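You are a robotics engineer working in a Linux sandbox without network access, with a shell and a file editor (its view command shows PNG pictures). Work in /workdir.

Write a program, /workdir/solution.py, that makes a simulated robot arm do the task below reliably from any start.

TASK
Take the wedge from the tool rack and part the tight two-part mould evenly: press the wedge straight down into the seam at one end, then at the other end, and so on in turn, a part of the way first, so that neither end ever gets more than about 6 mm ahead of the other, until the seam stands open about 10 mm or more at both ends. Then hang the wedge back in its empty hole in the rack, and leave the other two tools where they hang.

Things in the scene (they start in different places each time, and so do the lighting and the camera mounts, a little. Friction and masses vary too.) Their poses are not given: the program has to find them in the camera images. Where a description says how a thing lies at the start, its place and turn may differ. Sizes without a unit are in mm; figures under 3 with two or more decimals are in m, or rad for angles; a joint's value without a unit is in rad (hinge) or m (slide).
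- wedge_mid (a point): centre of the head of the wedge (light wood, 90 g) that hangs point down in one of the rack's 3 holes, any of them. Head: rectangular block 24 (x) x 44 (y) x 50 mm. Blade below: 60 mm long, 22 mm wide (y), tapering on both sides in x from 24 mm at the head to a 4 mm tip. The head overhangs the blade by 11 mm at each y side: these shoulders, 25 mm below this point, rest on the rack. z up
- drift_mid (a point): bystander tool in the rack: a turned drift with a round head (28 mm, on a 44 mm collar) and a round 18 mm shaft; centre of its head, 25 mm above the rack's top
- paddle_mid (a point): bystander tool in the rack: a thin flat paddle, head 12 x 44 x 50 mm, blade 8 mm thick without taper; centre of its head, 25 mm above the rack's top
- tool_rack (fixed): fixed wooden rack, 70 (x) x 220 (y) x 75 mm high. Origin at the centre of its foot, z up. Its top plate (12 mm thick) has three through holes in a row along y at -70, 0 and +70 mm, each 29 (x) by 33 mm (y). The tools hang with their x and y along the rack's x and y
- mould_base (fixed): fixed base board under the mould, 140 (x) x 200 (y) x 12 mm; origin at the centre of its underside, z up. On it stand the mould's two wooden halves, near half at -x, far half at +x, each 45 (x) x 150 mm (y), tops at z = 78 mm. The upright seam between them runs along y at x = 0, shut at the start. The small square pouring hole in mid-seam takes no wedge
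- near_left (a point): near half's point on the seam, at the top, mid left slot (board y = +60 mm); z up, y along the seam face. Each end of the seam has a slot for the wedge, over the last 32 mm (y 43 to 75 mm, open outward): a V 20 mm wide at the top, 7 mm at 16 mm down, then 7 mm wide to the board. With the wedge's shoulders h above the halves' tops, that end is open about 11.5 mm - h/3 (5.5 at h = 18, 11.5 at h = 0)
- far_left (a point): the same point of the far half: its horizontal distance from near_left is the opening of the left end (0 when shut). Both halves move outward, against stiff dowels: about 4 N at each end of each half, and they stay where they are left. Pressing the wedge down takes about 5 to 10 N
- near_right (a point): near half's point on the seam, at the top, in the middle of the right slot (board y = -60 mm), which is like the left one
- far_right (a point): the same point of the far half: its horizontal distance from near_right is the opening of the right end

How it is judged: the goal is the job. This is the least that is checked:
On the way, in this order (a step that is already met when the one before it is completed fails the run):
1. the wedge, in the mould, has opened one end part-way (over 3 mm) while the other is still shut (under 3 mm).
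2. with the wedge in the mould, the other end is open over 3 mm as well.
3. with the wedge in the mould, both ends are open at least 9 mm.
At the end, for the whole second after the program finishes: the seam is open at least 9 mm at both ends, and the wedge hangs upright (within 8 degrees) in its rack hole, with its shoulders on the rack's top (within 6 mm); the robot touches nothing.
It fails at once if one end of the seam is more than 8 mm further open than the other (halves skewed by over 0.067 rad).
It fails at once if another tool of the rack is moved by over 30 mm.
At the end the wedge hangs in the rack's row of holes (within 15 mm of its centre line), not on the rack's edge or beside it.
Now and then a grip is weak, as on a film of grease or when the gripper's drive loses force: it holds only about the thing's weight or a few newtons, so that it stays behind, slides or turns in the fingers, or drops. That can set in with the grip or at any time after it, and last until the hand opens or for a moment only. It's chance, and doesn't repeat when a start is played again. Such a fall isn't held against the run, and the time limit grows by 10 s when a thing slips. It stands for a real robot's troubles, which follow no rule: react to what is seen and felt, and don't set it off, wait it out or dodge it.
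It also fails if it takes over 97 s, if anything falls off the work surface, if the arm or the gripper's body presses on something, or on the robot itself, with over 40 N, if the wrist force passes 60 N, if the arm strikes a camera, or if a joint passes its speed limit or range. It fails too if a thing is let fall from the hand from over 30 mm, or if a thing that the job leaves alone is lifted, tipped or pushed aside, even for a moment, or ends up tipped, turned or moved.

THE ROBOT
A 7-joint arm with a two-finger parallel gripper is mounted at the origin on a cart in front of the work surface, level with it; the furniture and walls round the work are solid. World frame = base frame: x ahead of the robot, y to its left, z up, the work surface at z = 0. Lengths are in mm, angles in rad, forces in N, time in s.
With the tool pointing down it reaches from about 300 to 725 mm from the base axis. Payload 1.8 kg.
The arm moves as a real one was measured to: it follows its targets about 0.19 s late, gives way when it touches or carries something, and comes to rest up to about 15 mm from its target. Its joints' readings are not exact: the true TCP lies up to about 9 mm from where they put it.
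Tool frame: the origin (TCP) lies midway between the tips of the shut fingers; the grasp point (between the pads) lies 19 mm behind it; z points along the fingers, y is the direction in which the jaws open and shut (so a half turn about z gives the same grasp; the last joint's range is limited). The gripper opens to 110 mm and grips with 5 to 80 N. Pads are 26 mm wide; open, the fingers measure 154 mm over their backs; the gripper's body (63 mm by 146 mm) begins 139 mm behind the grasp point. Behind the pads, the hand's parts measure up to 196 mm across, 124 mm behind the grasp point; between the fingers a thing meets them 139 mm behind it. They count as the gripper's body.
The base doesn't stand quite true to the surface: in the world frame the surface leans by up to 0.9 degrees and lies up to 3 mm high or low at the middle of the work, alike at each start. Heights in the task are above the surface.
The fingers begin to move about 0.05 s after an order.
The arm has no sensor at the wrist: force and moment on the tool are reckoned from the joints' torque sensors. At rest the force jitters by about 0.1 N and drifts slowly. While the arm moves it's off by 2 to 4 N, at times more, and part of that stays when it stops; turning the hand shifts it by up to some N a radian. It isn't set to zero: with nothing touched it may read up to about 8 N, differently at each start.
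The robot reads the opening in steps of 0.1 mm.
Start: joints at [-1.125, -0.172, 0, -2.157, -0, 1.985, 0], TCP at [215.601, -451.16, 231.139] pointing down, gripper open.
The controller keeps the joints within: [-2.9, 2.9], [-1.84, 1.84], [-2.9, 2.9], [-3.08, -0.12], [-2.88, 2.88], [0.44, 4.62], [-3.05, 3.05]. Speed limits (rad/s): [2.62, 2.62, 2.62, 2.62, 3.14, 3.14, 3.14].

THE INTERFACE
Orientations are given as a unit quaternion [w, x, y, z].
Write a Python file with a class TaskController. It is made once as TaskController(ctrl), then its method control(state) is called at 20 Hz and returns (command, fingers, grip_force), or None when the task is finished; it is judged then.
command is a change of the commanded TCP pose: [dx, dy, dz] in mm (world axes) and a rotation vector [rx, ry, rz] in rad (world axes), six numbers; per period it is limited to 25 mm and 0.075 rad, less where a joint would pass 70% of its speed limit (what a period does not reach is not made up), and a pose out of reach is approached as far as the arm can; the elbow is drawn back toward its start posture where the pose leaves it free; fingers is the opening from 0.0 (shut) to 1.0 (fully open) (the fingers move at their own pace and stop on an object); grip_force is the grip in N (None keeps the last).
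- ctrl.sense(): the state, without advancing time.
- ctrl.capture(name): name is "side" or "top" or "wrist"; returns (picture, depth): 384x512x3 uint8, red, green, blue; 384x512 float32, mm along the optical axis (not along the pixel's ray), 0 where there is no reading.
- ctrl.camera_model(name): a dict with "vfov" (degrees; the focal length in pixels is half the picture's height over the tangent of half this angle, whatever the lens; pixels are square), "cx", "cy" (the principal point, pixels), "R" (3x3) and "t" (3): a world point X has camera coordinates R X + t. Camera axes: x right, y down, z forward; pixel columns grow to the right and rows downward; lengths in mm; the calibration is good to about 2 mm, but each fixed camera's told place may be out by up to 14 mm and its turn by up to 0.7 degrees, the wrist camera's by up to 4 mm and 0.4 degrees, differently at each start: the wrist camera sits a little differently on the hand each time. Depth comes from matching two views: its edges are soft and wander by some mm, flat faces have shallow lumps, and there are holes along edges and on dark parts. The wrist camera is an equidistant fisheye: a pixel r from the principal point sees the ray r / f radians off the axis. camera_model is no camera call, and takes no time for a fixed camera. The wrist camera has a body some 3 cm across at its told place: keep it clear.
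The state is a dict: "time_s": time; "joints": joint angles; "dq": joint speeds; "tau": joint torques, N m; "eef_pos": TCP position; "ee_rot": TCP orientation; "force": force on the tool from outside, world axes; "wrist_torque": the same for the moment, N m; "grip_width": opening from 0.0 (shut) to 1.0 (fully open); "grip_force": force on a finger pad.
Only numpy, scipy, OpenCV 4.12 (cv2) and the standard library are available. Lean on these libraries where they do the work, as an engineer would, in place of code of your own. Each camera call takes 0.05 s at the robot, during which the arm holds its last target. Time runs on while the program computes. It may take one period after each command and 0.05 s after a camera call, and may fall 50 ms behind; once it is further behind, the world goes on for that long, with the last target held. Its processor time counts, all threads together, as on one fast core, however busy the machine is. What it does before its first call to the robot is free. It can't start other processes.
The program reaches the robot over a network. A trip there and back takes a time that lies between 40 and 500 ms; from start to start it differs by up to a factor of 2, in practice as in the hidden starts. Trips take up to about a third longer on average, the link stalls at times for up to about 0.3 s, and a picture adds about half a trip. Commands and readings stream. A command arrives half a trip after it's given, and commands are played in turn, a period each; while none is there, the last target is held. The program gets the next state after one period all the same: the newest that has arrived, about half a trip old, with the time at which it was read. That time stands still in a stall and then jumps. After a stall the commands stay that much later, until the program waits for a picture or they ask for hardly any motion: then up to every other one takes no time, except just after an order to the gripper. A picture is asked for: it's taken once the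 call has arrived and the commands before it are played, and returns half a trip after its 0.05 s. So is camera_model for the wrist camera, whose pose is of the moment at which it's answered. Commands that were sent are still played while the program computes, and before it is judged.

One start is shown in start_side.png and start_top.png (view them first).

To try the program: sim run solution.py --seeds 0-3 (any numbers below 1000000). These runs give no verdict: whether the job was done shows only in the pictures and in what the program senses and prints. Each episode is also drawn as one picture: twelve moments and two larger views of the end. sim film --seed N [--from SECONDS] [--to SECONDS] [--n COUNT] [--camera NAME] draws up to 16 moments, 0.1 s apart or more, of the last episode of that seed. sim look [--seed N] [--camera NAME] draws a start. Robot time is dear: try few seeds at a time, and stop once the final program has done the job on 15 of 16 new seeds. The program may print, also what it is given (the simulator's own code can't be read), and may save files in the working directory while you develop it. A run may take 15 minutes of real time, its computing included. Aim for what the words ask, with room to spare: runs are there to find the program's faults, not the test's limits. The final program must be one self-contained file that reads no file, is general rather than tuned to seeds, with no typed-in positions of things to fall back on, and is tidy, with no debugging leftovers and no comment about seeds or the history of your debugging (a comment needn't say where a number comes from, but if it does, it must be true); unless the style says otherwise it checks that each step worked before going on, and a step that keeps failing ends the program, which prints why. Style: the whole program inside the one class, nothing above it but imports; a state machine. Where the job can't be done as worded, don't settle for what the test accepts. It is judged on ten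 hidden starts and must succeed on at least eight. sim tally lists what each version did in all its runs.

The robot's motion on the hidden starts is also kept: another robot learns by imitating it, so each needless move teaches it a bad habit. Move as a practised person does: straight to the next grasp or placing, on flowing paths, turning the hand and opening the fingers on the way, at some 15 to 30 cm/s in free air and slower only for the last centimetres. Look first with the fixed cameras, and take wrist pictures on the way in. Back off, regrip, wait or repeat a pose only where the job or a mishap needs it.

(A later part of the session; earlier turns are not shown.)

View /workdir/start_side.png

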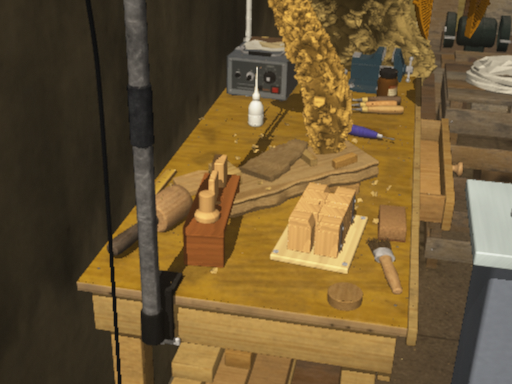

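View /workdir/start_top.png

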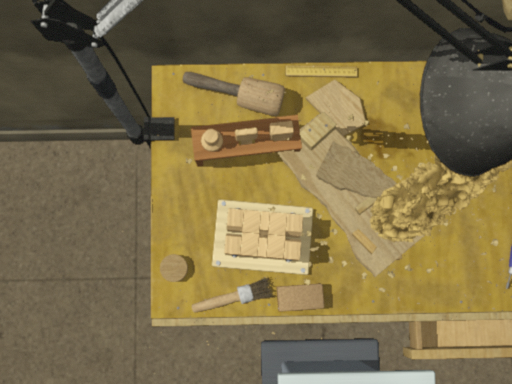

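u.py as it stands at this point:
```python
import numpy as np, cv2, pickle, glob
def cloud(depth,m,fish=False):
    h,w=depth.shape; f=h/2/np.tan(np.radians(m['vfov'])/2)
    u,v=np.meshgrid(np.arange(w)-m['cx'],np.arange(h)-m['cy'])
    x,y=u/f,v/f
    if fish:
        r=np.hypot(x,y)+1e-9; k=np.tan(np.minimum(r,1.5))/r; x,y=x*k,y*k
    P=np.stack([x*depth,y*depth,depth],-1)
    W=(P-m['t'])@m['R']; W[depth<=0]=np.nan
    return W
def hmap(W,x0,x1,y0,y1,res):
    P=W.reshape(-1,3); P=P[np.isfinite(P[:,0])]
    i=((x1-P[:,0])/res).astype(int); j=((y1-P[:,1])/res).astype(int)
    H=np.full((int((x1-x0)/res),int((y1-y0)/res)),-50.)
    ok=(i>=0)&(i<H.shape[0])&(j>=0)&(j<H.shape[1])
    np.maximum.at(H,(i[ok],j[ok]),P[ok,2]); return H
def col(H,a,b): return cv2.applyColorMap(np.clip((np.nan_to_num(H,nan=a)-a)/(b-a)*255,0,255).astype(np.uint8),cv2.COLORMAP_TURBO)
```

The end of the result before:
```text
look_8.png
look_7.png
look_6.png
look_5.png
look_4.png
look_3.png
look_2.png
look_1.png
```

```bash
cd /workdir; cat > top.py <<'E'
from u import *
from itertools import permutations
def survey(depth,m):
    W=cloud(depth,m).reshape(-1,3); W=W[np.isfinite(W[:,0])]
    r=np.hypot(W[:,0],W[:,1]); W=W[(r>280)&(r<800)]
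    L=W[abs(W[:,2])<45][::7]
    h,e=np.histogram(L[:,2],30); c=np.array([0,0,e[h.argmax()]+1.5])
    A=np.c_[L[:,:2],np.ones(len(L))]
    for tol in (8,5,4,3):
        k=abs(A@c-L[:,2])<tol; c=np.linalg.lstsq(A[k],L[k,2],rcond=None)[0]
    W[:,2]-=W[:,:2]@c[:2]+c[2]
    def blobs(lo):
        P=W[W[:,2]>lo]; ij=((P[:,:2]+800)/3).astype(int)
        g=np.zeros((534,534),np.uint8); g[ij[:,0],ij[:,1]]=1
        g=cv2.morphologyEx(g,cv2.MORPH_OPEN,np.ones((2,2),np.uint8),anchor=(0,0))if 0 else g
        n,lab=cv2.connectedComponents(g); l=lab[ij[:,0],ij[:,1]]
        return [P[l==i] for i in np.flatnonzero(np.bincount(l)>20)]
    mould=None
    for b in blobs(62):
        (x,y),(w,h),a=cv2.minAreaRect(b[:,:2].astype(np.float32))
        if w>h: w,h,a=h,w,a+90
        a=(a+90)%180-90
        if abs(w-90)<15 and abs(h-150)<15: mould=(x,y,np.radians(a)); print('mould',x,y,w,h,a,len(b),np.median(b[:,2]))
    H=[b for b in blobs(105) if b[:,2].max()<145]
    for b in H: print('  head',b.mean(0).round(1),len(b),(b[:,2]>117).sum(),np.sqrt(np.linalg.eigvalsh(np.cov(b[:,:2].T))*12).round(1))
    H.sort(key=len);H=H[-3:]
    w=H[-1].mean(0); H.sort(key=lambda b:b[:,1].mean()); d=H[2].mean(0)-H[0].mean(0)
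    return mould,(w[0],w[1],np.arctan2(-d[0],d[1]))
if __name__=='__main__':
  for f in sorted(glob.glob('data/p*')):
    d=pickle.load(open(f,'rb')); print(survey(d['top'][1],d['top_m']))
E
python top.py
```

```text
mould 460.0701599121094 242.66180419921875 94.36495971679688 149.83998107910156 -12.180282592773438 3082 77.54775197769519
  head [628.  164.8 118.2] 148 92 [22.9 24.1]
  head [624.  235.5 117. ] 157 81 [15.7 38.9]
Traceback (most recent call last):
  File "/workdir/top.py", line 31, in <module>
    d=pickle.load(open(f,'rb')); print(survey(d['top'][1],d['top_m']))
                                       ~~~~~~^^^^^^^^^^^^^^^^^^^^^^^^
  File "/workdir/top.py", line 27, in survey
    w=H[-1].mean(0); H.sort(key=lambda b:b[:,1].mean()); d=H[2].mean(0)-H[0].mean(0)
                                                           ~^^^
IndexError: list index out of range
```

```bash
cd /workdir; python - <<'E'
s=open('top.py').read()
s=s.replace("def blobs(lo):\n        P=W[W[:,2]>lo]","def blobs(lo,hi):\n        P=W[(W[:,2]>lo)&(W[:,2]<hi)]")
s=s.replace("blobs(62)","blobs(62,95)").replace("H=[b for b in blobs(105) if b[:,2].max()<145]","H=[b for b in blobs(108,135) if len(b)<400]")
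s=s.replace("    H.sort(key=len);H=H[-3:]\n","""    best=None
    for a,b,c in permutations(H,3):
        A,B,C=[q[:,:2].mean(0) for q in (a,b,c)]
        e=abs(np.linalg.norm(C-A)-140)+2*np.linalg.norm((A+C)/2-B)
        if best is None or e<best[0]: best=(e,[a,b,c])
    H=best[1]; print(' err',best[0]); H.sort(key=len)
""")
open('top.py','w').write(s)
E
python top.py
```

```text
mould 460.0701599121094 242.66180419921875 94.36495971679688 149.83998107910156 -12.180282592773438 3082 77.54775197769519
  head [410.4 -90.5 121.5] 36 24 [ 3. 47.]
  head [452.6 -45.6 122.9] 127 90 [ 39.2 106.6]
  head [620.1 302.1 120.3] 237 187 [23.3 40.1]
  head [627.9 164.8 119.5] 133 92 [21.2 23.4]
  head [623.9 235.4 118. ] 145 81 [14.8 38.4]
  head [653.8 439.7 122.4] 46 34 [11.8 21.5]
 err 6.382963403753817
((460.0701599121094, 242.66180419921875, np.float64(-0.21258603506724816)), (np.float64(620.063337090607), np.float64(302.0599906675023), np.float64(0.05707995537555573)))
mould 459.8923645019531 232.25778198242188 92.06690979003906 149.50848388671875 -13.806022644042969 3095 77.04669050117141
  head [439.7 -45.4 122.6] 170 126 [ 55.4 116.3]
  head [632.7 312.7 120.1] 168 122 [22.8 27.4]
  head [638.  245.  121.5] 288 228 [28.6 39.4]
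  head [642.8 174.3 118.4] 155 96 [14.1 44.3]
 err 4.393315378094696
((459.8923645019531, 232.25778198242188, np.float64(-0.2409605517434429)), (np.float64(637.9506692157365), np.float64(245.02968447512032), np.float64(0.07270511786069914)))
mould 443.9034729003906 300.64208984375 94.18849182128906 149.47509765625 -12.436630249023438 3137 76.60730496291319
  head [426.6 -28.7 123. ] 154 115 [ 46.  107.7]
  head [602.6 320.8 121.2] 275 218 [24.6 41.3]
  head [612.9 252.4 119.9] 156 109 [14.6 39.7]
  head [624.8 183.2 119.6] 161 111 [22.6 26.6]
  head [643.9 464.6 121.1] 28 18 [ 8.  16.5]
 err 2.4632076631775988
((443.9034729003906, 300.64208984375, np.float64(-0.21706014569858129)), (np.float64(602.5821586788414), np.float64(320.78320775631624), np.float64(0.16027199375351858)))
mould 424.802978515625 188.05776977539062 93.02616119384766 149.45721435546875 -11.728164672851562 3038 76.59391520337132
  head [449.4 -39.7 122.7] 166 119 [ 57.6 112.9]
  head [618.8 166.1 117.6] 129 75 [13.5 36.2]
  head [631.2 234.4 119.6] 131 91 [21.  24.3]
  head [643.4 303.1 120. ] 303 223 [26.1 45.4]
 err 1.437871035261981
((424.802978515625, 188.05776977539062, np.float64(-0.20469508875734338)), (np.float64(643.404517585986), np.float64(303.08555638771037), np.float64(-0.17809307797347357)))
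mould 425.8182373046875 203.55999755859375 92.94072723388672 149.67782592773438 -1.553619384765625 3029 76.1793025155172
  head [435.1 -47.1 122.6] 160 112 [ 54.3 113.6]
  head [615.3 173.6 118.5] 139 92 [14.3 39.2]
  head [623.4 243.6 119.6] 257 192 [24.1 42.7]
  head [628.3 312.  118.8] 152 102 [22.9 26. ]
  head [656.  448.2 121.6] 38 25 [ 7.  18.5]
 err 4.562717234383301
((425.8182373046875, 203.55999755859375, np.float64(-0.02711577358696879)), (np.float64(623.3767279825672), np.float64(243.60052541544323), np.float64(-0.09370160269310111)))
mould 434.2214660644531 183.46249389648438 95.29450988769531 151.80490112304688 1.8582186698913574 3196 77.09772681959365
  head [430.2 -41.2 123.3] 175 127 [ 63.7 116.9]
  head [615.  297.1 120.6] 281 218 [26.2 41.2]
  head [628.2 226.6 119.9] 151 109 [22.5 25. ]
  head [640.1 158.  118.3] 141 85 [13.  42.7]
  head [649.  453.5 121.5] 38 26 [ 9.4 17.2]
 err 3.6420041452625984
((434.2214660644531, 183.46249389648438, np.float64(0.03243203401163381)), (np.float64(615.0442010114439), np.float64(297.0772346055308), np.float64(0.17836531828089944)))
mould 428.0599670410156 177.07791137695312 92.46533966064453 150.73289489746094 -3.190887451171875 3051 76.65939643082365
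  head [407.9 -95.3 120.6] 27 20 [ 6.4 38.1]
  head [449.7 -42.1 122.6] 137 101 [ 35.  106.1]
  head [632.  152.6 122.1] 268 213 [26.  41.2]
  head [634.2 220.6 119.6] 136 100 [21.5 23.9]
  head [639.6 293.1 119.1] 151 100 [15.2 39.6]
  head [653.8 446.9 122.1] 43 31 [ 7.9 19. ]
 err 6.0987168433810535
((428.0599670410156, 177.07791137695312, np.float64(-0.05569149208351901)), (np.float64(632.04519756332), np.float64(152.6377589629046), np.float64(-0.053719086339377865)))
mould 456.4793395996094 234.68914794921875 95.56901550292969 148.66409301757812 -7.1705169677734375 3179 76.56977626937262
  head [411.8 -79.  121.8] 41 28 [ 4.  57.7]
  head [436.1 -32.5 122.6] 80 56 [ 8.9 41.9]
  head [487.2 -35.3 122.8] 28 20 [ 3.1 29. ]
  head [602.3 310.9 122. ] 287 231 [24.2 43.5]
  head [612.4 240.5 119.3] 142 98 [21.3 24. ]
  head [621.6 172.3 117.9] 127 73 [11.9 39.3]
  head [656.1 452.1 122.5] 38 25 [ 4.2 16.3]
 err 2.311788599045644
((456.4793395996094, 234.68914794921875, np.float64(-0.12514913015776663)), (np.float64(602.269590620871), np.float64(310.90218378459343), np.float64(0.13879729766050894)))
```

```bash
cd /workdir; cat > probe2.py <<'E'
import sys; sys.path.insert(0,'/workdir')
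import numpy as np, pickle, time, os, cv2
from scipy.spatial.transform import Rotation as Ro
from scipy.interpolate import BSpline
E
sed -n '/^def cloud/,/return W/p' u.py >> probe2.py; sed -n '2,/^    return mould/p' top.py >> probe2.py; cat >> probe2.py <<'E'
class TaskController:
    def __init__(s, ctrl): s.c=ctrl; s.g=s.run(); s.log=[]; s.pics=[]; s.f=1.0
    def control(s, st):
        s.st=st
        try: d=next(s.g)
        except StopIteration:
            pickle.dump((s.log,s.pics),open(f'/workdir/data/m_{int(s.mo[0])}_{int(s.mo[1])}.pkl','wb')); return None
        s.log.append((st,s.p.copy(),s.yaw))
        return d,s.f,40
    def go(s,pts,yaw,v):
        pts=np.vstack([s.p,pts]);k=min(2,len(pts)-1);n=len(pts)
        b=BSpline(np.r_[[0]*k,np.linspace(0,1,n-k+1),[1]*k],pts,k)(np.linspace(0,1,200))
        L=np.r_[0,np.cumsum(np.linalg.norm(np.diff(b,axis=0),axis=1))]
        N=int(max(L[-1]/v*1.4,.4)/.05);y0=s.yaw
        for i in range(1,N+1):
            u=(1-np.cos(np.pi*i/N))/2
            p=np.array([np.interp(u*L[-1],L,b[:,j]) for j in range(3)]);y=y0+(yaw-y0)*u
            d=np.r_[p-s.p,0,0,y-s.yaw];s.p=p;s.yaw=y;yield d
    def hold(s,n):
        for _ in range(n): yield np.zeros(6)
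    def pic(s):
        im=s.c.capture('wrist');a=s.c.sense();m=s.c.camera_model('wrist');s.pics.append((im,m,a,s.c.sense()))
    def run(s):
        s.p=np.array([215.601,-451.16,231.139]);R=Ro.from_quat(s.st['ee_rot'],scalar_first=True).as_matrix();s.yaw=np.arctan2(R[1,0],R[0,0])
        mo,we=survey(s.c.capture('top')[1],s.c.camera_model('top'));s.mo=mo
        s.f=0.6
        yield from s.go([[300,-260,250],[310,20,260],[430,we[1]-20,240],[we[0],we[1],175]],we[2]-np.pi/2,280)
        s.pic()
        yield from s.hold(10); s.pic()
        for d in ([5,0,0],[-5,0,0],[0,5,0],[0,-5,0],[0,0,-20],[0,0,20]):
            yield from s.go([s.p+d],s.yaw,50); yield from s.hold(20)
        e=np.array([-np.sin(mo[2]),np.cos(mo[2])])
        for sg in (1,-1):
            yield from s.go([np.r_[np.array(mo[:2])+60*sg*e,175]],mo[2]-np.pi/2,200); yield from s.hold(15); s.pic()
        yield from s.go([s.p+[0,0,-50]],s.yaw,50); yield from s.hold(20); s.pic()
E
sim run probe2.py --seeds 0-2 | grep -v head; ls data
```

```text
seed 0: ran (29.15 s)
  peaks (forces smoothed over 0.04 s; joint_speed as a share of its limit): {'wrist_N': 1.85, 'joint_speed': 0.41}
  printed:
    mould 459.8923645019531 232.25778198242188 92.06690979003906 149.50848388671875 -13.806022644042969 3095 77.04669050117141
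     err 4.393315378094696
seed 1: ran (28.47 s)
  peaks (forces smoothed over 0.04 s; joint_speed as a share of its limit): {'wrist_N': 1.58, 'joint_speed': 0.41}
  printed:
    mould 443.9034729003906 300.64208984375 94.18849182128906 149.47509765625 -12.436630249023438 3137 76.60730496291319
     err 2.4632076631775988
seed 2: ran (28.44 s)
  peaks (forces smoothed over 0.04 s; joint_speed as a share of its limit): {'wrist_N': 1.63, 'joint_speed': 0.44}
  printed:
    mould 424.802978515625 188.05776977539062 93.02616119384766 149.45721435546875 -11.728164672851562 3038 76.59391520337132
     err 1.437871035261981
seed 0 drawn, picture: /workdir/pics/film_11_0.png
seed 1 drawn, picture: /workdir/pics/film_11_1.png
seed 2 drawn, picture: /workdir/pics/film_11_2.png
3 run
m_424_188.pkl
m_443_300.pkl
m_459_232.pkl
p0_99682.pkl
p1_99869.pkl
p2_99917.pkl
p3_191.pkl
p4_6033.pkl
p5_6685.pkl
p6_7010.pkl
p7_7375.pkl
```

```bash
cd /workdir; python -c "import matplotlib; print(matplotlib.__version__)"; python -c "
from u import *
from scipy.spatial.transform import Rotation as Ro
np.set_printoptions(precision=2,suppress=True,linewidth=200)
log,pics=pickle.load(open('data/m_459_232.pkl','rb'))
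for i,(st,p,y) in enumerate(log):
    R=Ro.from_quat(st['ee_rot'],scalar_first=True)*(Ro.from_euler('z',y)*Ro.from_euler('x',np.pi)).inv()
    if i%3==0: print(i,round(st['time_s'],3),p,st['eef_pos']-p,np.degrees(R.as_rotvec()),st['force'])
for im,m,a,b in pics: print(a['time_s'],b['time_s'],a['eef_pos'],b['eef_pos'],b['joints'])
ims=[np.hstack([im[0][...,::-1],col(cloud(im[1],m,1)[...,2],0,150)]) for im,m,a,b in pics[1:]]
cv2.imwrite('a.png',np.vstack(ims))
"
```

View /workdir/a.png

View /workdir/pics/film_11_0.png

```text
0 0.0 [ 215.71 -450.91  231.16] [ 0.21 -0.73  0.8 ] [-0.1  -0.05  0.01] [ 2.1   2.44 -3.98]
3 0.675 [ 217.35 -447.19  231.53] [-1.43 -4.46  0.43] [-0.1  -0.05  0.1 ] [ 2.11  2.24 -4.  ]
6 0.817 [ 220.9  -439.03  232.33] [ -4.99 -12.63  -0.36] [-0.1  -0.05  0.31] [ 2.08  2.09 -4.12]
9 0.992 [ 226.25 -426.48  233.54] [-10.32 -25.17  -1.57] [-0.1  -0.05  0.63] [ 2.19  2.25 -4.03]
12 1.167 [ 233.24 -409.63  235.13] [-17.33 -42.03  -3.16] [-0.1  -0.05  1.06] [ 2.17  2.28 -4.18]
15 1.283 [ 241.63 -388.6   237.06] [-25.65 -63.03  -5.09] [-0.1  -0.05  1.6 ] [ 2.14  2.07 -3.84]
18 1.483 [ 251.11 -363.52  239.29] [-33.01 -87.08  -7.33] [-0.12 -0.01  2.49] [ 1.21  2.26 -4.56]
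21 1.625 [ 261.31 -334.58  241.75] [ -38.56 -112.73   -9.83] [-0.14  0.07  3.28] [ 1.61  2.39 -4.63]
24 1.725 [ 271.77 -301.97  244.35] [ -44.72 -140.07  -12.37] [-0.16  0.15  3.99] [ 0.8   2.1  -5.59]
27 1.867 [ 281.96 -265.96  247.02] [ -47.91 -164.45  -14.17] [-0.29  0.29  4.63] [ 1.08  2.39 -5.48]
30 1.992 [ 291.24 -226.82  249.64] [ -50.01 -189.45  -15.25] [-0.47  0.41  5.27] [ 1.86  2.11 -5.62]
33 2.217 [ 298.83 -184.91  252.08] [ -42.31 -195.69  -13.77] [-0.42  0.47  5.47] [-0.47  1.71 -5.65]
36 2.375 [ 303.84 -140.69  254.2 ] [ -35.41 -208.89  -12.72] [-0.31  0.48  5.82] [ 0.31  1.47 -5.54]
39 2.492 [306.37 -94.82 255.79] [ -28.98 -229.13  -11.97] [-0.22  0.49  6.31] [ 1.7   0.59 -6.51]
42 2.642 [311.55 -48.22 256.6 ] [ -22.88 -239.43   -9.7 ] [-0.1   0.53  6.6 ] [ 2.94  1.47 -4.4 ]
45 2.767 [320.59  -1.78 256.46] [ -23.22 -253.     -6.98] [-0.02  0.58  6.97] [ 1.89  2.28 -5.15]
48 2.958 [333.82  43.54 255.27] [ -25.43 -243.89   -1.97] [0.07 0.67 6.86] [ 2.19  1.49 -4.09]
51 3.058 [351.26  86.72 252.96] [ -38.73 -257.03    2.16] [0.1  0.73 7.28] [ 4.7   2.03 -5.45]
54 3.267 [372.6  126.8  249.55] [ -55.24 -232.16    8.73] [0.03 0.78 6.86] [ 1.86  1.73 -3.7 ]
57 3.358 [400.14 160.44 243.75] [ -80.51 -236.87   15.54] [-0.13  0.65  7.21] [ 0.76  0.46 -4.65]
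60 3.508 [432.52 185.71 235.63] [-106.59 -215.18   24.31] [-0.54  0.21  7.04] [ 2.56  2.75 -4.37]
63 3.7 [466.18 204.02 226.48] [-134.34 -175.34   29.11] [-0.86  0.23  6.37] [ 2.52  2.13 -5.44]
66 3.883 [498.94 217.11 217.14] [-155.13 -140.35   37.04] [-1.62 -0.13  5.85] [ 3.76  3.58 -4.84]
69 4.033 [529.5  226.41 208.16] [-172.37 -123.01   44.84] [-1.8  -0.46  5.7 ] [ 1.36  1.95 -4.56]
72 4.108 [557.08 232.98 199.89] [-189.35 -114.71   51.84] [-1.67 -0.8   5.72] [ 2.19  0.59 -4.07]
75 4.3 [581.11 237.55 192.58] [-179.4   -79.37   52.55] [-1.49 -1.42  4.86] [ 2.9   2.32 -6.37]
78 4.475 [601.23 240.69 186.4 ] [-163.99  -57.23   50.15] [-1.85 -1.44  4.35] [ 2.51  2.68 -3.97]
81 4.6 [617.15 242.77 181.48] [-152.95  -47.46   48.74] [-1.88 -1.26  4.06] [ 2.11  2.4  -4.38]
84 4.775 [628.66 244.08 177.9 ] [-127.03  -35.42   43.31] [-1.46 -0.88  3.47] [ 2.61  1.23 -4.65]
87 4.858 [635.62 244.8  175.73] [-116.6   -30.17   40.88] [-1.07 -0.75  3.24] [ 2.38  1.18 -5.15]
90 5.075 [637.95 245.03 175.  ] [-75.92 -17.59  27.49] [ 0.06 -0.76  2.28] [ 2.87  0.64 -3.71]
93 6.783 [637.95 245.03 175.  ] [ 1.36 -0.26 -0.25] [ 0.49 -0.73  0.36] [ 3.69  2.58 -5.35]
96 6.858 [637.95 245.03 175.  ] [ 1.35 -0.26 -0.25] [ 0.49 -0.73  0.36] [ 3.54  2.49 -5.45]
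99 7.008 [637.95 245.03 175.  ] [ 1.36 -0.28 -0.25] [ 0.49 -0.73  0.36] [ 3.73  2.41 -5.38]
102 8.567 [638.68 245.03 175.  ] [ 3.86 -2.77 -2.96] [-0.42 -0.92 -0.39] [ 4.52  2.6  -4.06]
105 8.683 [641.41 245.03 175.  ] [ 1.14 -2.77 -2.96] [-0.42 -0.92 -0.38] [ 4.42  2.54 -4.21]
108 8.917 [642.95 245.03 175.  ] [-0.4  -2.77 -2.95] [-0.42 -0.92 -0.39] [ 4.43  2.48 -4.18]
111 9.033 [642.95 245.03 175.  ] [-0.4  -2.77 -2.94] [-0.42 -0.92 -0.39] [ 4.52  2.47 -4.1 ]
114 9.217 [642.95 245.03 175.  ] [-0.31 -2.76 -3.01] [-0.4  -0.9  -0.46] [ 4.24  2.27 -3.86]
117 9.358 [642.95 245.03 175.  ] [ 0.43 -3.05 -2.97] [-0.41 -0.92 -0.55] [ 4.74  2.89 -4.12]
120 9.45 [642.95 245.03 175.  ] [ 1.45 -3.35 -2.55] [-0.43 -0.99 -0.57] [ 3.48  2.3  -4.61]
123 9.642 [642.95 245.03 175.  ] [ 3.55 -3.74 -1.45] [-0.43 -1.14 -0.59] [ 3.45  1.27 -4.75]
126 9.8 [642.95 245.03 175.  ] [ 4.14 -3.56 -1.47] [-0.41 -1.14 -0.59] [ 3.3   0.76 -4.78]
129 9.958 [642.76 245.03 175.  ] [ 4.4  -3.36 -1.98] [-0.42 -1.08 -0.59] [ 3.34  0.11 -3.8 ]
132 10.05 [640.45 245.03 175.  ] [ 6.76 -3.22 -2.17] [-0.44 -1.07 -0.58] [ 2.84  0.47 -3.99]
135 10.258 [638.14 245.03 175.  ] [ 9.3  -3.12 -2.54] [-0.43 -1.02 -0.58] [ 3.32  0.5  -3.75]
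138 10.408 [637.95 245.03 175.  ] [ 9.67 -3.09 -2.78] [-0.43 -1.   -0.58] [ 3.36  0.65 -3.62]
141 10.55 [637.95 245.03 175.  ] [ 9.8  -3.01 -3.01] [-0.44 -0.98 -0.58] [ 3.34  1.05 -3.72]
144 10.708 [637.95 245.03 175.  ] [ 9.91 -2.9  -3.23] [-0.44 -0.95 -0.58] [ 3.51  0.85 -3.41]
147 10.867 [637.95 245.03 175.  ] [ 9.55 -2.49 -3.76] [-0.43 -0.88 -0.58] [ 3.37  1.17 -2.79]
150 11.008 [637.95 245.03 175.  ] [ 9.  -1.6 -4.2] [-0.41 -0.82 -0.58] [ 3.99  1.34 -4.33]
153 11.075 [637.95 245.03 175.  ] [ 8.78 -1.2  -4.32] [-0.4  -0.8  -0.57] [ 3.59  1.27 -4.44]
156 11.292 [637.95 245.03 175.  ] [ 8.56 -0.9  -4.26] [-0.42 -0.79 -0.56] [ 3.14  0.84 -4.95]
159 11.467 [637.95 246.57 175.  ] [ 8.61 -2.7  -4.13] [-0.43 -0.79 -0.57] [ 3.02  1.12 -5.15]
162 11.617 [637.95 249.3  175.  ] [ 8.62 -5.56 -4.1 ] [-0.44 -0.79 -0.58] [ 3.1   1.35 -5.05]
165 11.742 [637.95 250.03 175.  ] [ 8.58 -6.34 -4.11] [-0.45 -0.78 -0.57] [ 3.29  1.3  -5.06]
168 11.867 [637.95 250.03 175.  ] [ 8.55 -6.35 -4.11] [-0.46 -0.78 -0.57] [ 3.29  1.25 -5.07]
171 12.025 [637.95 250.03 175.  ] [ 8.53 -6.41 -4.1 ] [-0.48 -0.78 -0.58] [ 3.47  1.15 -5.23]
174 12.142 [637.95 250.03 175.  ] [ 8.48 -6.36 -4.1 ] [-0.48 -0.77 -0.58] [ 3.65  1.16 -5.26]
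177 12.283 [637.95 250.03 175.  ] [ 8.06 -5.4  -4.21] [-0.49 -0.76 -0.56] [ 3.09  1.44 -5.1 ]
180 12.517 [637.95 250.03 175.  ] [ 6.73 -2.22 -4.44] [-0.5  -0.74 -0.4 ] [ 4.42  1.7  -4.89]
183 12.65 [637.95 250.03 175.  ] [ 6.52 -1.77 -4.55] [-0.52 -0.73 -0.42] [ 4.48  1.9  -4.63]
186 12.808 [637.95 249.3  175.  ] [ 6.61 -1.43 -4.7 ] [-0.54 -0.73 -0.52] [ 5.    2.69 -4.65]
189 12.958 [637.95 246.57 175.  ] [ 6.68  0.98 -4.78] [-0.55 -0.72 -0.57] [ 4.88  1.9  -4.35]
192 13.1 [637.95 245.03 175.  ] [ 6.67  2.51 -4.81] [-0.56 -0.71 -0.58] [ 4.93  1.98 -4.53]
195 13.258 [637.95 245.03 175.  ] [ 6.64  2.55 -4.77] [-0.57 -0.72 -0.58] [ 4.89  1.77 -4.5 ]
198 13.417 [637.95 245.03 175.  ] [ 6.62  2.55 -4.76] [-0.57 -0.72 -0.58] [ 4.53  1.8  -4.37]
201 13.558 [637.95 245.03 175.  ] [ 6.69  2.38 -4.72] [-0.57 -0.72 -0.58] [ 4.36  1.91 -4.45]
204 13.7 [637.95 245.03 175.  ] [ 7.17  1.18 -4.55] [-0.58 -0.73 -0.57] [ 4.35  1.63 -4.8 ]
207 13.842 [637.95 245.03 175.  ] [ 8.09 -1.02 -4.19] [-0.58 -0.76 -0.58] [ 4.23  2.19 -4.72]
210 13.983 [637.95 245.03 175.  ] [ 8.61 -2.34 -3.97] [-0.57 -0.77 -0.6 ] [ 2.97  3.14 -4.12]
213 14.158 [637.95 245.03 174.59] [ 8.59 -2.22 -3.51] [-0.56 -0.77 -0.59] [ 3.16  3.24 -4.29]
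216 14.317 [637.95 245.03 169.15] [ 8.41 -1.82  1.9 ] [-0.57 -0.77 -0.58] [ 2.87  3.06 -4.09]
219 14.442 [637.95 245.03 160.85] [ 8.37 -1.74 10.17] [-0.57 -0.77 -0.57] [ 3.09  2.77 -4.23]
222 14.542 [637.95 245.03 155.41] [ 8.38 -1.79 15.61] [-0.58 -0.77 -0.58] [ 2.91  2.65 -4.24]
225 14.758 [637.95 245.03 155.  ] [ 8.41 -1.93 15.99] [-0.58 -0.76 -0.58] [ 3.04  2.64 -4.57]
228 14.883 [637.95 245.03 155.  ] [ 8.42 -1.94 15.99] [-0.58 -0.76 -0.58] [ 3.01  2.62 -4.54]
231 15.033 [637.95 245.03 155.  ] [ 8.37 -1.97 15.93] [-0.59 -0.76 -0.58] [ 3.12  2.49 -4.22]
234 15.2 [637.95 245.03 155.  ] [ 5.84 -2.97 12.78] [-0.73 -0.41 -0.58] [ 3.68  1.56 -2.64]
237 15.35 [637.95 245.03 155.  ] [ 1.3  -4.74  6.98] [-0.99  0.22 -0.57] [ 4.06  1.57 -4.92]
240 15.517 [637.95 245.03 155.  ] [-0.65 -5.56  3.06] [-1.11  0.49 -0.57] [ 2.91  1.22 -4.77]
243 15.667 [637.95 245.03 155.  ] [-0.73 -5.61  2.72] [-1.11  0.5  -0.58] [ 3.96  1.28 -5.02]
246 15.775 [637.95 245.03 158.45] [-0.68 -5.57 -0.72] [-1.1   0.49 -0.57] [ 4.06  1.47 -5.05]
249 15.942 [637.95 245.03 166.42] [-0.66 -5.58 -8.71] [-1.1   0.49 -0.58] [ 3.95  1.65 -4.92]
252 16.1 [637.95 245.03 173.41] [ -0.66  -5.57 -15.69] [-1.1   0.49 -0.58] [ 4.14  1.62 -4.74]
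255 16.267 [637.95 245.03 175.  ] [ -0.66  -5.58 -17.29] [-1.1   0.49 -0.58] [ 3.89  1.42 -4.75]
258 16.4 [637.95 245.03 175.  ] [ -0.67  -5.57 -17.3 ] [-1.1   0.49 -0.58] [ 3.76  1.52 -4.89]
261 16.567 [637.95 245.03 175.  ] [ -0.68  -5.57 -17.31] [-1.1   0.49 -0.58] [ 4.04  1.73 -4.85]
264 16.7 [637.95 245.03 175.  ] [ -0.11  -5.36 -16.49] [-1.07  0.4  -0.58] [ 2.98  1.93 -5.69]
267 16.842 [637.95 245.03 175.  ] [  2.73  -4.29 -11.74] [-0.88 -0.07 -0.58] [ 3.97  1.81 -5.46]
270 17.008 [637.95 245.03 175.  ] [ 5.83 -3.06 -5.14] [-0.64 -0.67 -0.58] [ 3.81  0.08 -4.92]
273 17.158 [637.95 245.03 175.  ] [ 6.33 -2.82 -3.37] [-0.58 -0.82 -0.58] [ 3.52  1.63 -4.31]
276 17.3 [634.91 245.87 175.  ] [ 9.38 -3.69 -3.37] [-0.59 -0.82 -0.25] [ 3.68  1.53 -4.84]
279 17.442 [619.59 250.13 175.  ] [24.72 -7.98 -3.38] [-0.61 -0.81  1.43] [ 3.7   1.19 -4.66]
282 17.492 [593.75 257.31 175.  ] [ 50.55 -15.14  -3.37] [-0.63 -0.79  4.27] [ 3.61  0.92 -4.97]
285 17.667 [561.67 266.22 175.  ] [ 82.62 -24.07  -3.4 ] [-0.65 -0.77  7.79] [ 3.28  0.79 -5.3 ]
288 17.908 [528.66 275.39 175.  ] [115.63 -33.26  -3.41] [-0.68 -0.75 11.41] [ 3.25  1.29 -5.31]
291 18.025 [500.2 283.3 175. ] [143.94 -40.74  -3.39] [-0.67 -0.73 14.55] [ 4.22  0.92 -4.7 ]
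294 18.192 [480.99 288.64 175.  ] [157.99 -42.39  -3.58] [-0.57 -0.47 16.37] [ 4.62  0.38 -5.38]
297 18.342 [474.21 290.52 175.  ] [145.34 -37.89  -4.02] [-0.74  0.37 15.19] [ 5.43 -0.48 -5.68]
300 18.483 [474.21 290.52 175.  ] [119.2  -27.78  -3.15] [-0.92  0.69 12.4 ] [ 6.32  1.2  -4.88]
303 18.667 [474.21 290.52 175.  ] [ 78.72 -14.33  -1.54] [-1.1   0.81  8.25] [ 4.76  1.8  -5.98]
306 18.817 [474.21 290.52 175.  ] [45.97 -6.08 -0.63] [-1.23  0.88  5.11] [ 4.64  0.92 -5.43]
309 18.967 [474.21 290.52 175.  ] [20.52 -1.83 -0.13] [-1.34  0.87  2.75] [ 5.31  0.69 -4.76]
312 19.075 [474.21 290.52 175.  ] [ 9.44 -1.4   0.16] [-1.38  0.8   1.75] [ 5.55  0.26 -5.  ]
315 20.775 [471.8 280.7 175. ] [ 6.48  5.39 -0.41] [-1.34  0.65  0.89] [ 5.68  2.2  -4.68]
318 20.933 [465.37 254.56 175.  ] [12.92 31.54 -0.4 ] [-1.34  0.64  0.89] [ 5.78  2.19 -4.76]
321 21.092 [457.1  220.89 175.  ] [21.18 65.2  -0.42] [-1.34  0.65  0.89] [ 5.8   2.18 -4.62]
324 21.242 [449.77 191.06 175.  ] [28.52 95.04 -0.4 ] [-1.33  0.65  0.89] [ 5.67  2.19 -4.61]
327 21.342 [445.85 175.11 175.  ] [ 32.47 110.82  -0.46] [-1.34  0.65  0.87] [ 5.66  2.58 -4.25]
330 21.558 [445.57 173.99 175.  ] [ 31.61 103.69  -1.99] [-1.46  0.74  0.23] [ 6.41  2.8  -6.76]
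333 21.7 [445.57 173.99 175.  ] [27.95 83.68 -3.23] [-1.61  0.93 -0.25] [ 5.3   2.47 -5.01]
336 21.858 [445.57 173.99 175.  ] [21.6  48.34 -2.94] [-1.61  1.22 -0.57] [ 5.19 -0.15 -5.37]
339 21.958 [445.57 173.99 175.  ] [16.52 25.69 -1.96] [-1.45  1.36 -0.77] [ 4.68  1.68 -6.5 ]
342 22.092 [445.57 173.99 175.  ] [ 9.46  4.08 -0.46] [-1.15  1.4  -0.93] [ 5.32 -0.06 -5.24]
345 23.792 [445.57 173.99 174.33] [ 1.4  -1.86  0.82] [-0.89  1.09 -0.59] [ 5.95  0.45 -4.89]
348 23.958 [445.57 173.99 170.89] [ 1.41 -1.87  4.26] [-0.89  1.09 -0.59] [ 6.19  0.57 -4.94]
351 24.058 [445.57 173.99 164.93] [ 1.42 -1.87 10.23] [-0.88  1.09 -0.6 ] [ 6.04  0.38 -5.02]
354 24.058 [445.57 173.99 157.17] [ 1.42 -1.87 17.99] [-0.88  1.09 -0.6 ] [ 6.04  0.38 -5.02]
357 24.408 [445.57 173.99 148.55] [ 1.42 -1.85 26.61] [-0.88  1.08 -0.59] [ 5.98  0.43 -4.85]
360 24.45 [445.57 173.99 140.1 ] [ 1.46 -1.83 35.03] [-0.88  1.07 -0.59] [ 5.92  0.18 -5.01]
363 24.592 [445.57 173.99 132.84] [ 1.35 -1.74 41.97] [-0.88  1.07 -0.58] [ 5.81  1.01 -4.51]
366 24.825 [445.57 173.99 127.66] [ 1.36 -1.55 45.62] [-0.84  0.96 -0.55] [ 5.21  1.18 -4.51]
369 24.983 [445.57 173.99 125.17] [ 0.78 -1.71 44.07] [-0.79  0.81 -0.54] [ 5.67  0.34 -4.02]
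372 25.15 [445.57 173.99 125.  ] [-0.3  -2.19 37.43] [-0.74  0.65 -0.54] [ 5.72  1.13 -4.74]
375 25.308 [445.57 173.99 125.  ] [-0.82 -2.47 28.76] [-0.74  0.59 -0.54] [ 5.04  1.51 -3.46]
378 25.433 [445.57 173.99 125.  ] [-0.94 -2.63 21.31] [-0.77  0.59 -0.54] [ 5.81  1.04 -3.26]
381 25.542 [445.57 173.99 125.  ] [-0.98 -2.74 15.26] [-0.8   0.62 -0.53] [ 4.45  0.55 -3.01]
384 25.692 [445.57 173.99 125.  ] [-1.04 -2.89  8.43] [-0.85  0.66 -0.54] [ 5.35  0.25 -3.13]
387 25.783 [445.57 173.99 125.  ] [-1.06 -2.97  5.49] [-0.88  0.69 -0.53] [ 5.05  0.75 -2.21]
390 26.025 [445.57 173.99 125.  ] [-1.08 -3.11  2.79] [-0.92  0.74 -0.54] [ 5.04  0.59 -2.49]
6.0667 6.6583 [638.95 245.03 174.12] [639.31 244.76 174.75] [-0.    0.46  0.45 -1.53 -0.21  1.95  1.97]
8.0167 8.55 [642.19 242.29 171.86] [642.55 242.26 172.06] [ 0.07  0.46  0.37 -1.52 -0.19  1.95  1.97]
20.075 20.6333 [478.29 286.09 174.59] [478.29 286.1  174.6 ] [ 0.5   0.06  0.04 -2.03 -0.02  2.07  2.35]
23.2083 23.7417 [446.98 172.12 175.16] [446.99 172.13 175.16] [ 0.43 -0.17 -0.06 -2.29 -0.02  2.1   2.21]
26.9167 27.5583 [444.69 170.72 127.83] [444.7  170.7  127.84] [ 0.41 -0.12 -0.03 -2.37 -0.02  2.24  2.21]
Traceback (most recent call last):
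  File "<string>", line 1, in <module>
    import matplotlib; print(matplotlib.__version__)
    ^^^^^^^^^^^^^^^^^
ModuleNotFoundError: No module named 'matplotlib'
```

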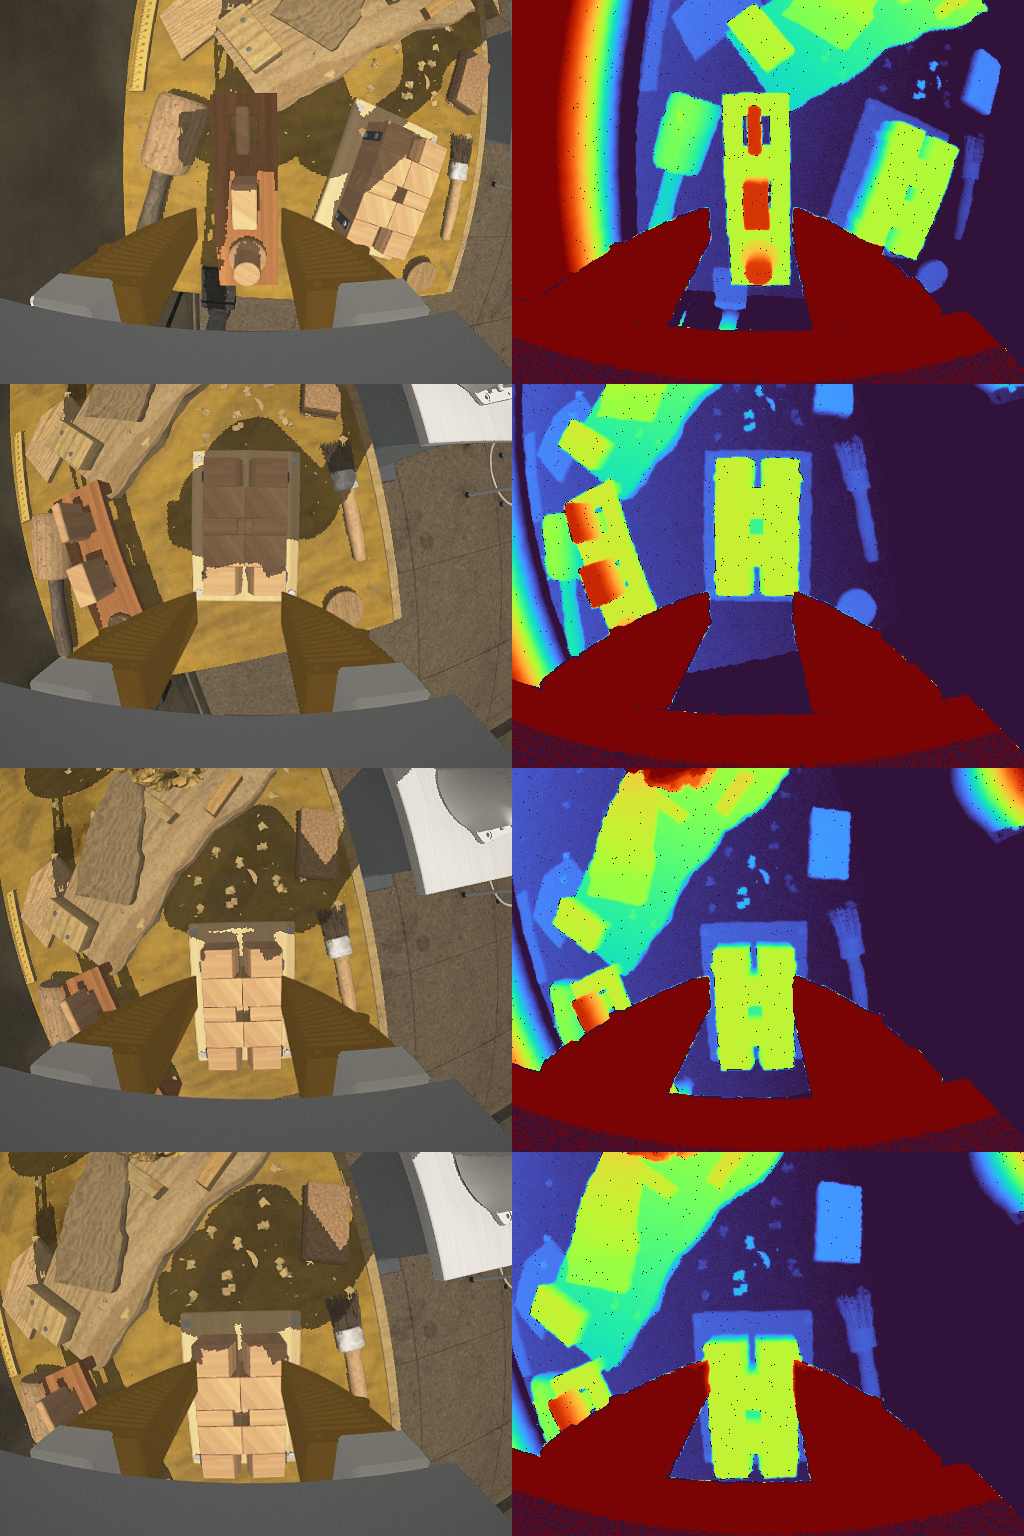

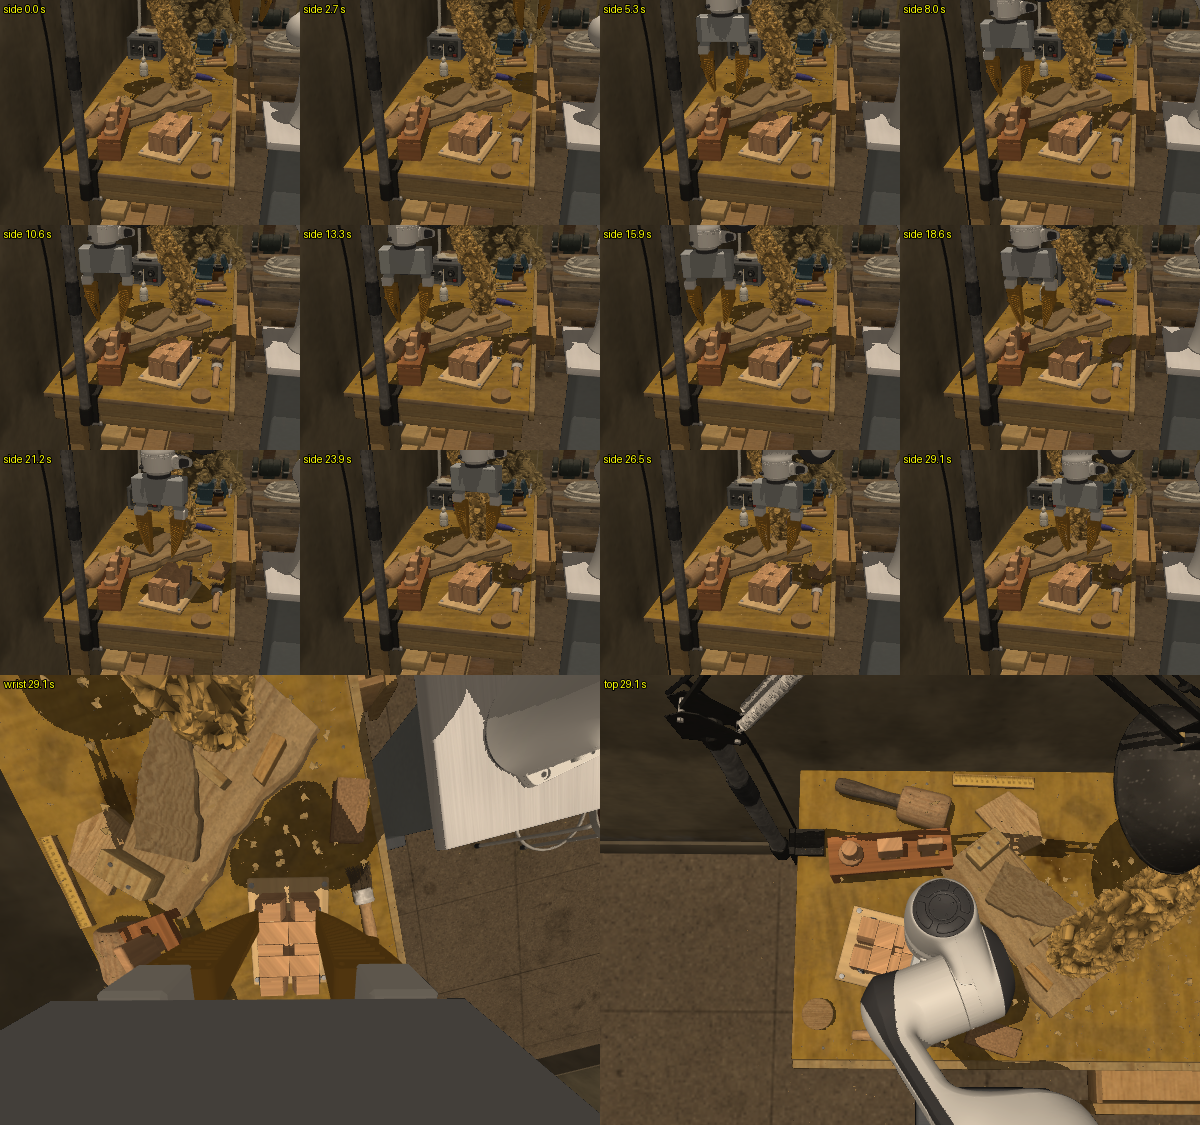

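```bash
cd /workdir; cat > kin.py <<'E'
from u import *
from scipy.spatial.transform import Rotation as Ro
np.set_printoptions(precision=3,suppress=True,linewidth=220)
DH=[(0,.333,0),(0,0,-np.pi/2),(0,.316,np.pi/2),(.0825,0,np.pi/2),(-.0825,.384,-np.pi/2),(0,0,np.pi/2),(.088,0,np.pi/2)]
def fk(q,L=0.107):
    T=np.eye(4);Z=[];O=[]
    for (a,d,al),t in zip(DH,q):
        ca,sa,ct,st=np.cos(al),np.sin(al),np.cos(t),np.sin(t)
        T=T@np.array([[ct,-st,0,a],[st*ca,ct*ca,-sa,-d*sa],[st*sa,ct*sa,ca,d*ca],[0,0,0,1]])
        Z.append(T[:3,2]);O.append(T[:3,3])
    p=T[:3,3]+L*T[:3,2];Z=np.array(Z)
    return p,T[:3,:3],np.vstack([np.cross(Z,p-np.array(O)).T,Z.T])
if __name__=='__main__':
  log,pics=pickle.load(open('data/m_459_232.pkl','rb'))
  for st,p,y in log[::60]:
    P,R,J=fk(st['joints'],0);Re=Ro.from_quat(st['ee_rot'],scalar_first=True).as_matrix()
    print(R.T@(st['eef_pos']-P*1e3),Ro.from_matrix(R.T@Re).as_rotvec())
  for i,(st,p,y) in enumerate(log):
    if i%6==0: print(i,round(st['time_s'],2),st['joints'],st['dq'])
E
python kin.py
```

```text
[  0.   -0.  348.3] [ 0. -0.  0.]
[ -0.   -0.  348.3] [ 0. -0. -0.]
[ -0.   -0.  348.3] [-0. -0.  0.]
[ -0.    0.  348.3] [-0. -0.  0.]
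[ -0.    0.  348.3] [-0. -0.  0.]
[ -0.    0.  348.3] [-0. -0.  0.]
[ -0.    0.  348.3] [-0. -0. -0.]
0 0.0 [-1.125 -0.172  0.    -2.156 -0.     1.985  0.   ] [-0.003 -0.001 -0.002 -0.001  0.001  0.003  0.001]
6 0.82 [-1.125 -0.172  0.    -2.156 -0.     1.985  0.   ] [-0.001  0.002  0.003 -0.002 -0.001 -0.002 -0.001]
12 1.17 [-1.125 -0.172  0.    -2.156 -0.     1.985  0.   ] [ 0.001 -0.    -0.002 -0.001  0.001  0.001  0.001]
18 1.48 [-1.124 -0.172  0.005 -2.156  0.     1.985  0.   ] [ 0.013 -0.002  0.042  0.001  0.001  0.001  0.019]
24 1.73 [-1.115 -0.183  0.019 -2.167  0.     1.985  0.025] [ 0.064 -0.114  0.082 -0.116  0.003  0.001  0.169]
30 1.99 [-1.091 -0.235  0.048 -2.215  0.001  1.984  0.085] [ 0.113 -0.269  0.134 -0.231  0.031 -0.031  0.28 ]
36 2.38 [-1.033 -0.362  0.112 -2.316  0.032  1.956  0.215] [ 0.195 -0.382  0.196 -0.284  0.121 -0.107  0.401]
42 2.64 [-0.971 -0.471  0.169 -2.391  0.073  1.92   0.335] [ 0.272 -0.429  0.235 -0.273  0.185 -0.159  0.494]
48 2.96 [-0.868 -0.611  0.248 -2.47   0.14   1.861  0.509] [ 0.382 -0.454  0.26  -0.225  0.243 -0.218  0.607]
54 3.27 [-0.733 -0.748  0.33  -2.53   0.221  1.791  0.714] [ 0.492 -0.405  0.288 -0.145  0.281 -0.198  0.733]
60 3.51 [-0.61  -0.818  0.409 -2.547  0.29   1.764  0.905] [ 0.512 -0.143  0.363 -0.002  0.28   0.011  0.842]
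66 3.88 [-0.455 -0.786  0.555 -2.499  0.363  1.785  1.214] [0.251 0.308 0.33  0.263 0.051 0.14  0.624]
72 4.11 [-0.423 -0.692  0.622 -2.432  0.365  1.835  1.351] [0.073 0.594 0.375 0.398 0.    0.336 0.673]
78 4.47 [-0.418 -0.376  0.758 -2.236  0.235  1.963  1.622] [ 0.003  1.051  0.246  0.625 -0.683  0.26   0.747]
84 4.78 [-0.376 -0.057  0.773 -2.036  0.011  2.001  1.825] [ 0.304  1.008 -0.138  0.695 -0.691 -0.001  0.563]
90 5.08 [-0.254  0.196  0.687 -1.84  -0.141  2.001  1.939] [ 0.43   0.675 -0.353  0.594 -0.326 -0.001  0.213]
96 6.86 [-0.001  0.457  0.45  -1.528 -0.205  1.952  1.975] [ 0.001 -0.001  0.002 -0.001 -0.001 -0.     0.001]
102 8.57 [ 0.069  0.457  0.368 -1.517 -0.186  1.952  1.975] [-0.001  0.002  0.    -0.001 -0.001  0.001 -0.003]
108 8.92 [ 0.069  0.457  0.368 -1.517 -0.186  1.952  1.975] [ 0.    -0.     0.    -0.001 -0.001 -0.001 -0.002]
114 9.22 [ 0.071  0.457  0.365 -1.516 -0.184  1.952  1.975] [ 0.057  0.002 -0.075  0.012  0.037  0.    -0.008]
120 9.45 [ 0.091  0.457  0.339 -1.51  -0.174  1.952  1.969] [ 0.104  0.    -0.134  0.038  0.053 -0.001 -0.039]
126 9.8 [ 0.126  0.457  0.295 -1.501 -0.154  1.952  1.957] [ 0.098  0.001 -0.121  0.015  0.058 -0.001 -0.037]
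132 10.05 [ 0.148  0.457  0.269 -1.499 -0.142  1.952  1.95 ] [ 0.07  -0.001 -0.084  0.009  0.043 -0.002 -0.02 ]
138 10.41 [ 0.176  0.457  0.234 -1.495 -0.125  1.952  1.94 ] [ 0.079  0.    -0.096  0.008  0.043 -0.004 -0.027]
144 10.71 [ 0.198  0.457  0.207 -1.493 -0.112  1.952  1.933] [ 0.066 -0.001 -0.084  0.004  0.041 -0.001 -0.022]
150 11.01 [ 0.217  0.457  0.184 -1.493 -0.1    1.952  1.928] [ 0.067 -0.002 -0.069  0.     0.037 -0.001 -0.012]
156 11.29 [ 0.234  0.456  0.165 -1.493 -0.091  1.952  1.923] [ 0.052 -0.007 -0.066  0.001  0.029 -0.    -0.02 ]
162 11.62 [ 0.25   0.454  0.145 -1.493 -0.081  1.952  1.918] [ 0.046 -0.003 -0.054  0.001  0.027 -0.002 -0.013]
168 11.87 [ 0.261  0.454  0.131 -1.493 -0.075  1.952  1.914] [ 0.04  -0.003 -0.05  -0.003  0.023  0.    -0.013]
174 12.14 [ 0.272  0.453  0.118 -1.493 -0.069  1.952  1.911] [ 0.037  0.    -0.046  0.001  0.021  0.    -0.008]
180 12.52 [ 0.29   0.453  0.104 -1.493 -0.063  1.952  1.911] [ 0.044 -0.    -0.038  0.001  0.015  0.001  0.001]
186 12.81 [ 0.299  0.453  0.093 -1.493 -0.058  1.952  1.911] [ 0.024  0.001 -0.034 -0.001  0.014 -0.    -0.006]
192 13.1 [ 0.306  0.453  0.083 -1.493 -0.054  1.952  1.909] [ 0.026 -0.001 -0.028 -0.     0.014 -0.001 -0.006]
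198 13.42 [ 0.313  0.453  0.074 -1.493 -0.05   1.952  1.907] [ 0.02  -0.002 -0.027 -0.002  0.012 -0.002 -0.006]
204 13.7 [ 0.317  0.452  0.067 -1.493 -0.047  1.952  1.902] [ 0.006 -0.006 -0.029  0.002  0.012 -0.002 -0.029]
210 13.98 [ 0.318  0.451  0.059 -1.493 -0.043  1.952  1.895] [ 0.008 -0.    -0.021 -0.     0.011  0.001 -0.013]
216 14.32 [ 0.323  0.451  0.054 -1.493 -0.04   1.952  1.894] [ 0.016 -0.001 -0.016 -0.001  0.007 -0.002 -0.001]
222 14.54 [ 0.326  0.451  0.05  -1.493 -0.039  1.952  1.893] [ 0.01  -0.001 -0.016  0.001  0.007  0.003 -0.005]
228 14.88 [ 0.33   0.451  0.045 -1.493 -0.037  1.952  1.892] [ 0.01   0.    -0.013  0.003  0.006 -0.001 -0.003]
234 15.2 [ 0.333  0.451  0.041 -1.5   -0.035  1.952  1.891] [ 0.008  0.001 -0.012 -0.071  0.004  0.002 -0.001]
240 15.52 [ 0.336  0.452  0.037 -1.519 -0.034  1.956  1.891] [ 0.006  0.002 -0.009 -0.017  0.004  0.012 -0.001]
246 15.78 [ 0.338  0.452  0.035 -1.52  -0.033  1.957  1.89 ] [ 0.009 -0.003 -0.007  0.     0.004  0.002 -0.003]
252 16.1 [ 0.34   0.452  0.033 -1.52  -0.031  1.957  1.889] [ 0.007 -0.002 -0.006 -0.001  0.005  0.    -0.001]
258 16.4 [ 0.341  0.452  0.03  -1.52  -0.03   1.957  1.889] [ 0.005  0.    -0.005  0.002  0.004  0.002 -0.002]
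264 16.7 [ 0.343  0.452  0.029 -1.518 -0.03   1.957  1.888] [ 0.004 -0.008 -0.007  0.027  0.004 -0.001 -0.003]
270 17.01 [ 0.344  0.444  0.027 -1.507 -0.028  1.957  1.888] [ 0.003 -0.03  -0.007  0.015  0.004  0.001 -0.003]
276 17.3 [ 0.345  0.441  0.026 -1.506 -0.028  1.957  1.887] [ 0.005 -0.001 -0.004 -0.     0.003  0.    -0.002]
282 17.49 [ 0.346  0.441  0.025 -1.506 -0.027  1.957  1.887] [ 0.005  0.003 -0.002  0.001  0.     0.    -0.   ]
288 17.91 [ 0.347  0.441  0.023 -1.506 -0.027  1.957  1.887] [ 0.003  0.001 -0.004  0.001  0.001  0.    -0.003]
294 18.19 [ 0.355  0.434  0.022 -1.518 -0.023  1.957  1.897] [ 0.078 -0.134 -0.    -0.203  0.018 -0.001  0.21 ]
300 18.48 [ 0.403  0.338  0.022 -1.655 -0.02   1.977  2.028] [ 0.235 -0.481 -0.    -0.678  0.002  0.172  0.622]
306 18.82 [ 0.474  0.17   0.034 -1.885 -0.02   2.032  2.24 ] [ 0.161 -0.454  0.063 -0.6    0.001  0.133  0.56 ]
312 19.07 [ 0.502  0.084  0.045 -1.997 -0.02   2.057  2.338] [ 0.055 -0.195  0.005 -0.246 -0.002  0.058  0.168]
318 20.93 [ 0.505  0.064  0.043 -2.025 -0.019  2.067  2.353] [-0.     0.    -0.001 -0.001  0.001 -0.001  0.001]
324 21.24 [ 0.505  0.064  0.043 -2.025 -0.019  2.067  2.353] [ 0.003  0.001  0.001 -0.001  0.    -0.002  0.001]
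330 21.56 [ 0.505  0.052  0.031 -2.043 -0.019  2.071  2.353] [ 0.002 -0.146 -0.123 -0.21   0.001  0.043 -0.024]
336 21.86 [ 0.476 -0.041 -0.022 -2.159 -0.019  2.086  2.285] [-0.179 -0.419 -0.201 -0.473 -0.002  0.041 -0.339]
342 22.09 [ 0.438 -0.129 -0.058 -2.253 -0.019  2.094  2.219] [-0.105 -0.289 -0.074 -0.289 -0.     0.028 -0.168]
348 23.96 [ 0.43  -0.165 -0.056 -2.292 -0.019  2.104  2.207] [ 0.001  0.001  0.001  0.     0.001 -0.     0.002]
354 24.06 [ 0.43  -0.165 -0.056 -2.292 -0.019  2.104  2.207] [-0.002  0.001 -0.002  0.    -0.    -0.002  0.001]
360 24.45 [ 0.43  -0.165 -0.056 -2.292 -0.019  2.104  2.207] [ 0.002 -0.002  0.001 -0.004  0.     0.009 -0.001]
366 24.82 [ 0.43  -0.165 -0.055 -2.298 -0.019  2.112  2.207] [-0.008 -0.001  0.009 -0.049  0.     0.068  0.   ]
372 25.15 [ 0.426 -0.163 -0.052 -2.327 -0.019  2.148  2.207] [-0.014  0.03   0.013 -0.104  0.003  0.147  0.   ]
378 25.43 [ 0.422 -0.146 -0.048 -2.353 -0.019  2.192  2.207] [-0.012  0.078  0.01  -0.074 -0.002  0.151  0.   ]
384 25.69 [ 0.419 -0.127 -0.046 -2.368 -0.019  2.224  2.207] [-0.011  0.06   0.009 -0.041 -0.001  0.089  0.   ]
390 26.02 [ 0.416 -0.118 -0.042 -2.373 -0.019  2.237  2.207] [-0.009 -0.001  0.01   0.001 -0.002  0.002 -0.004]
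```

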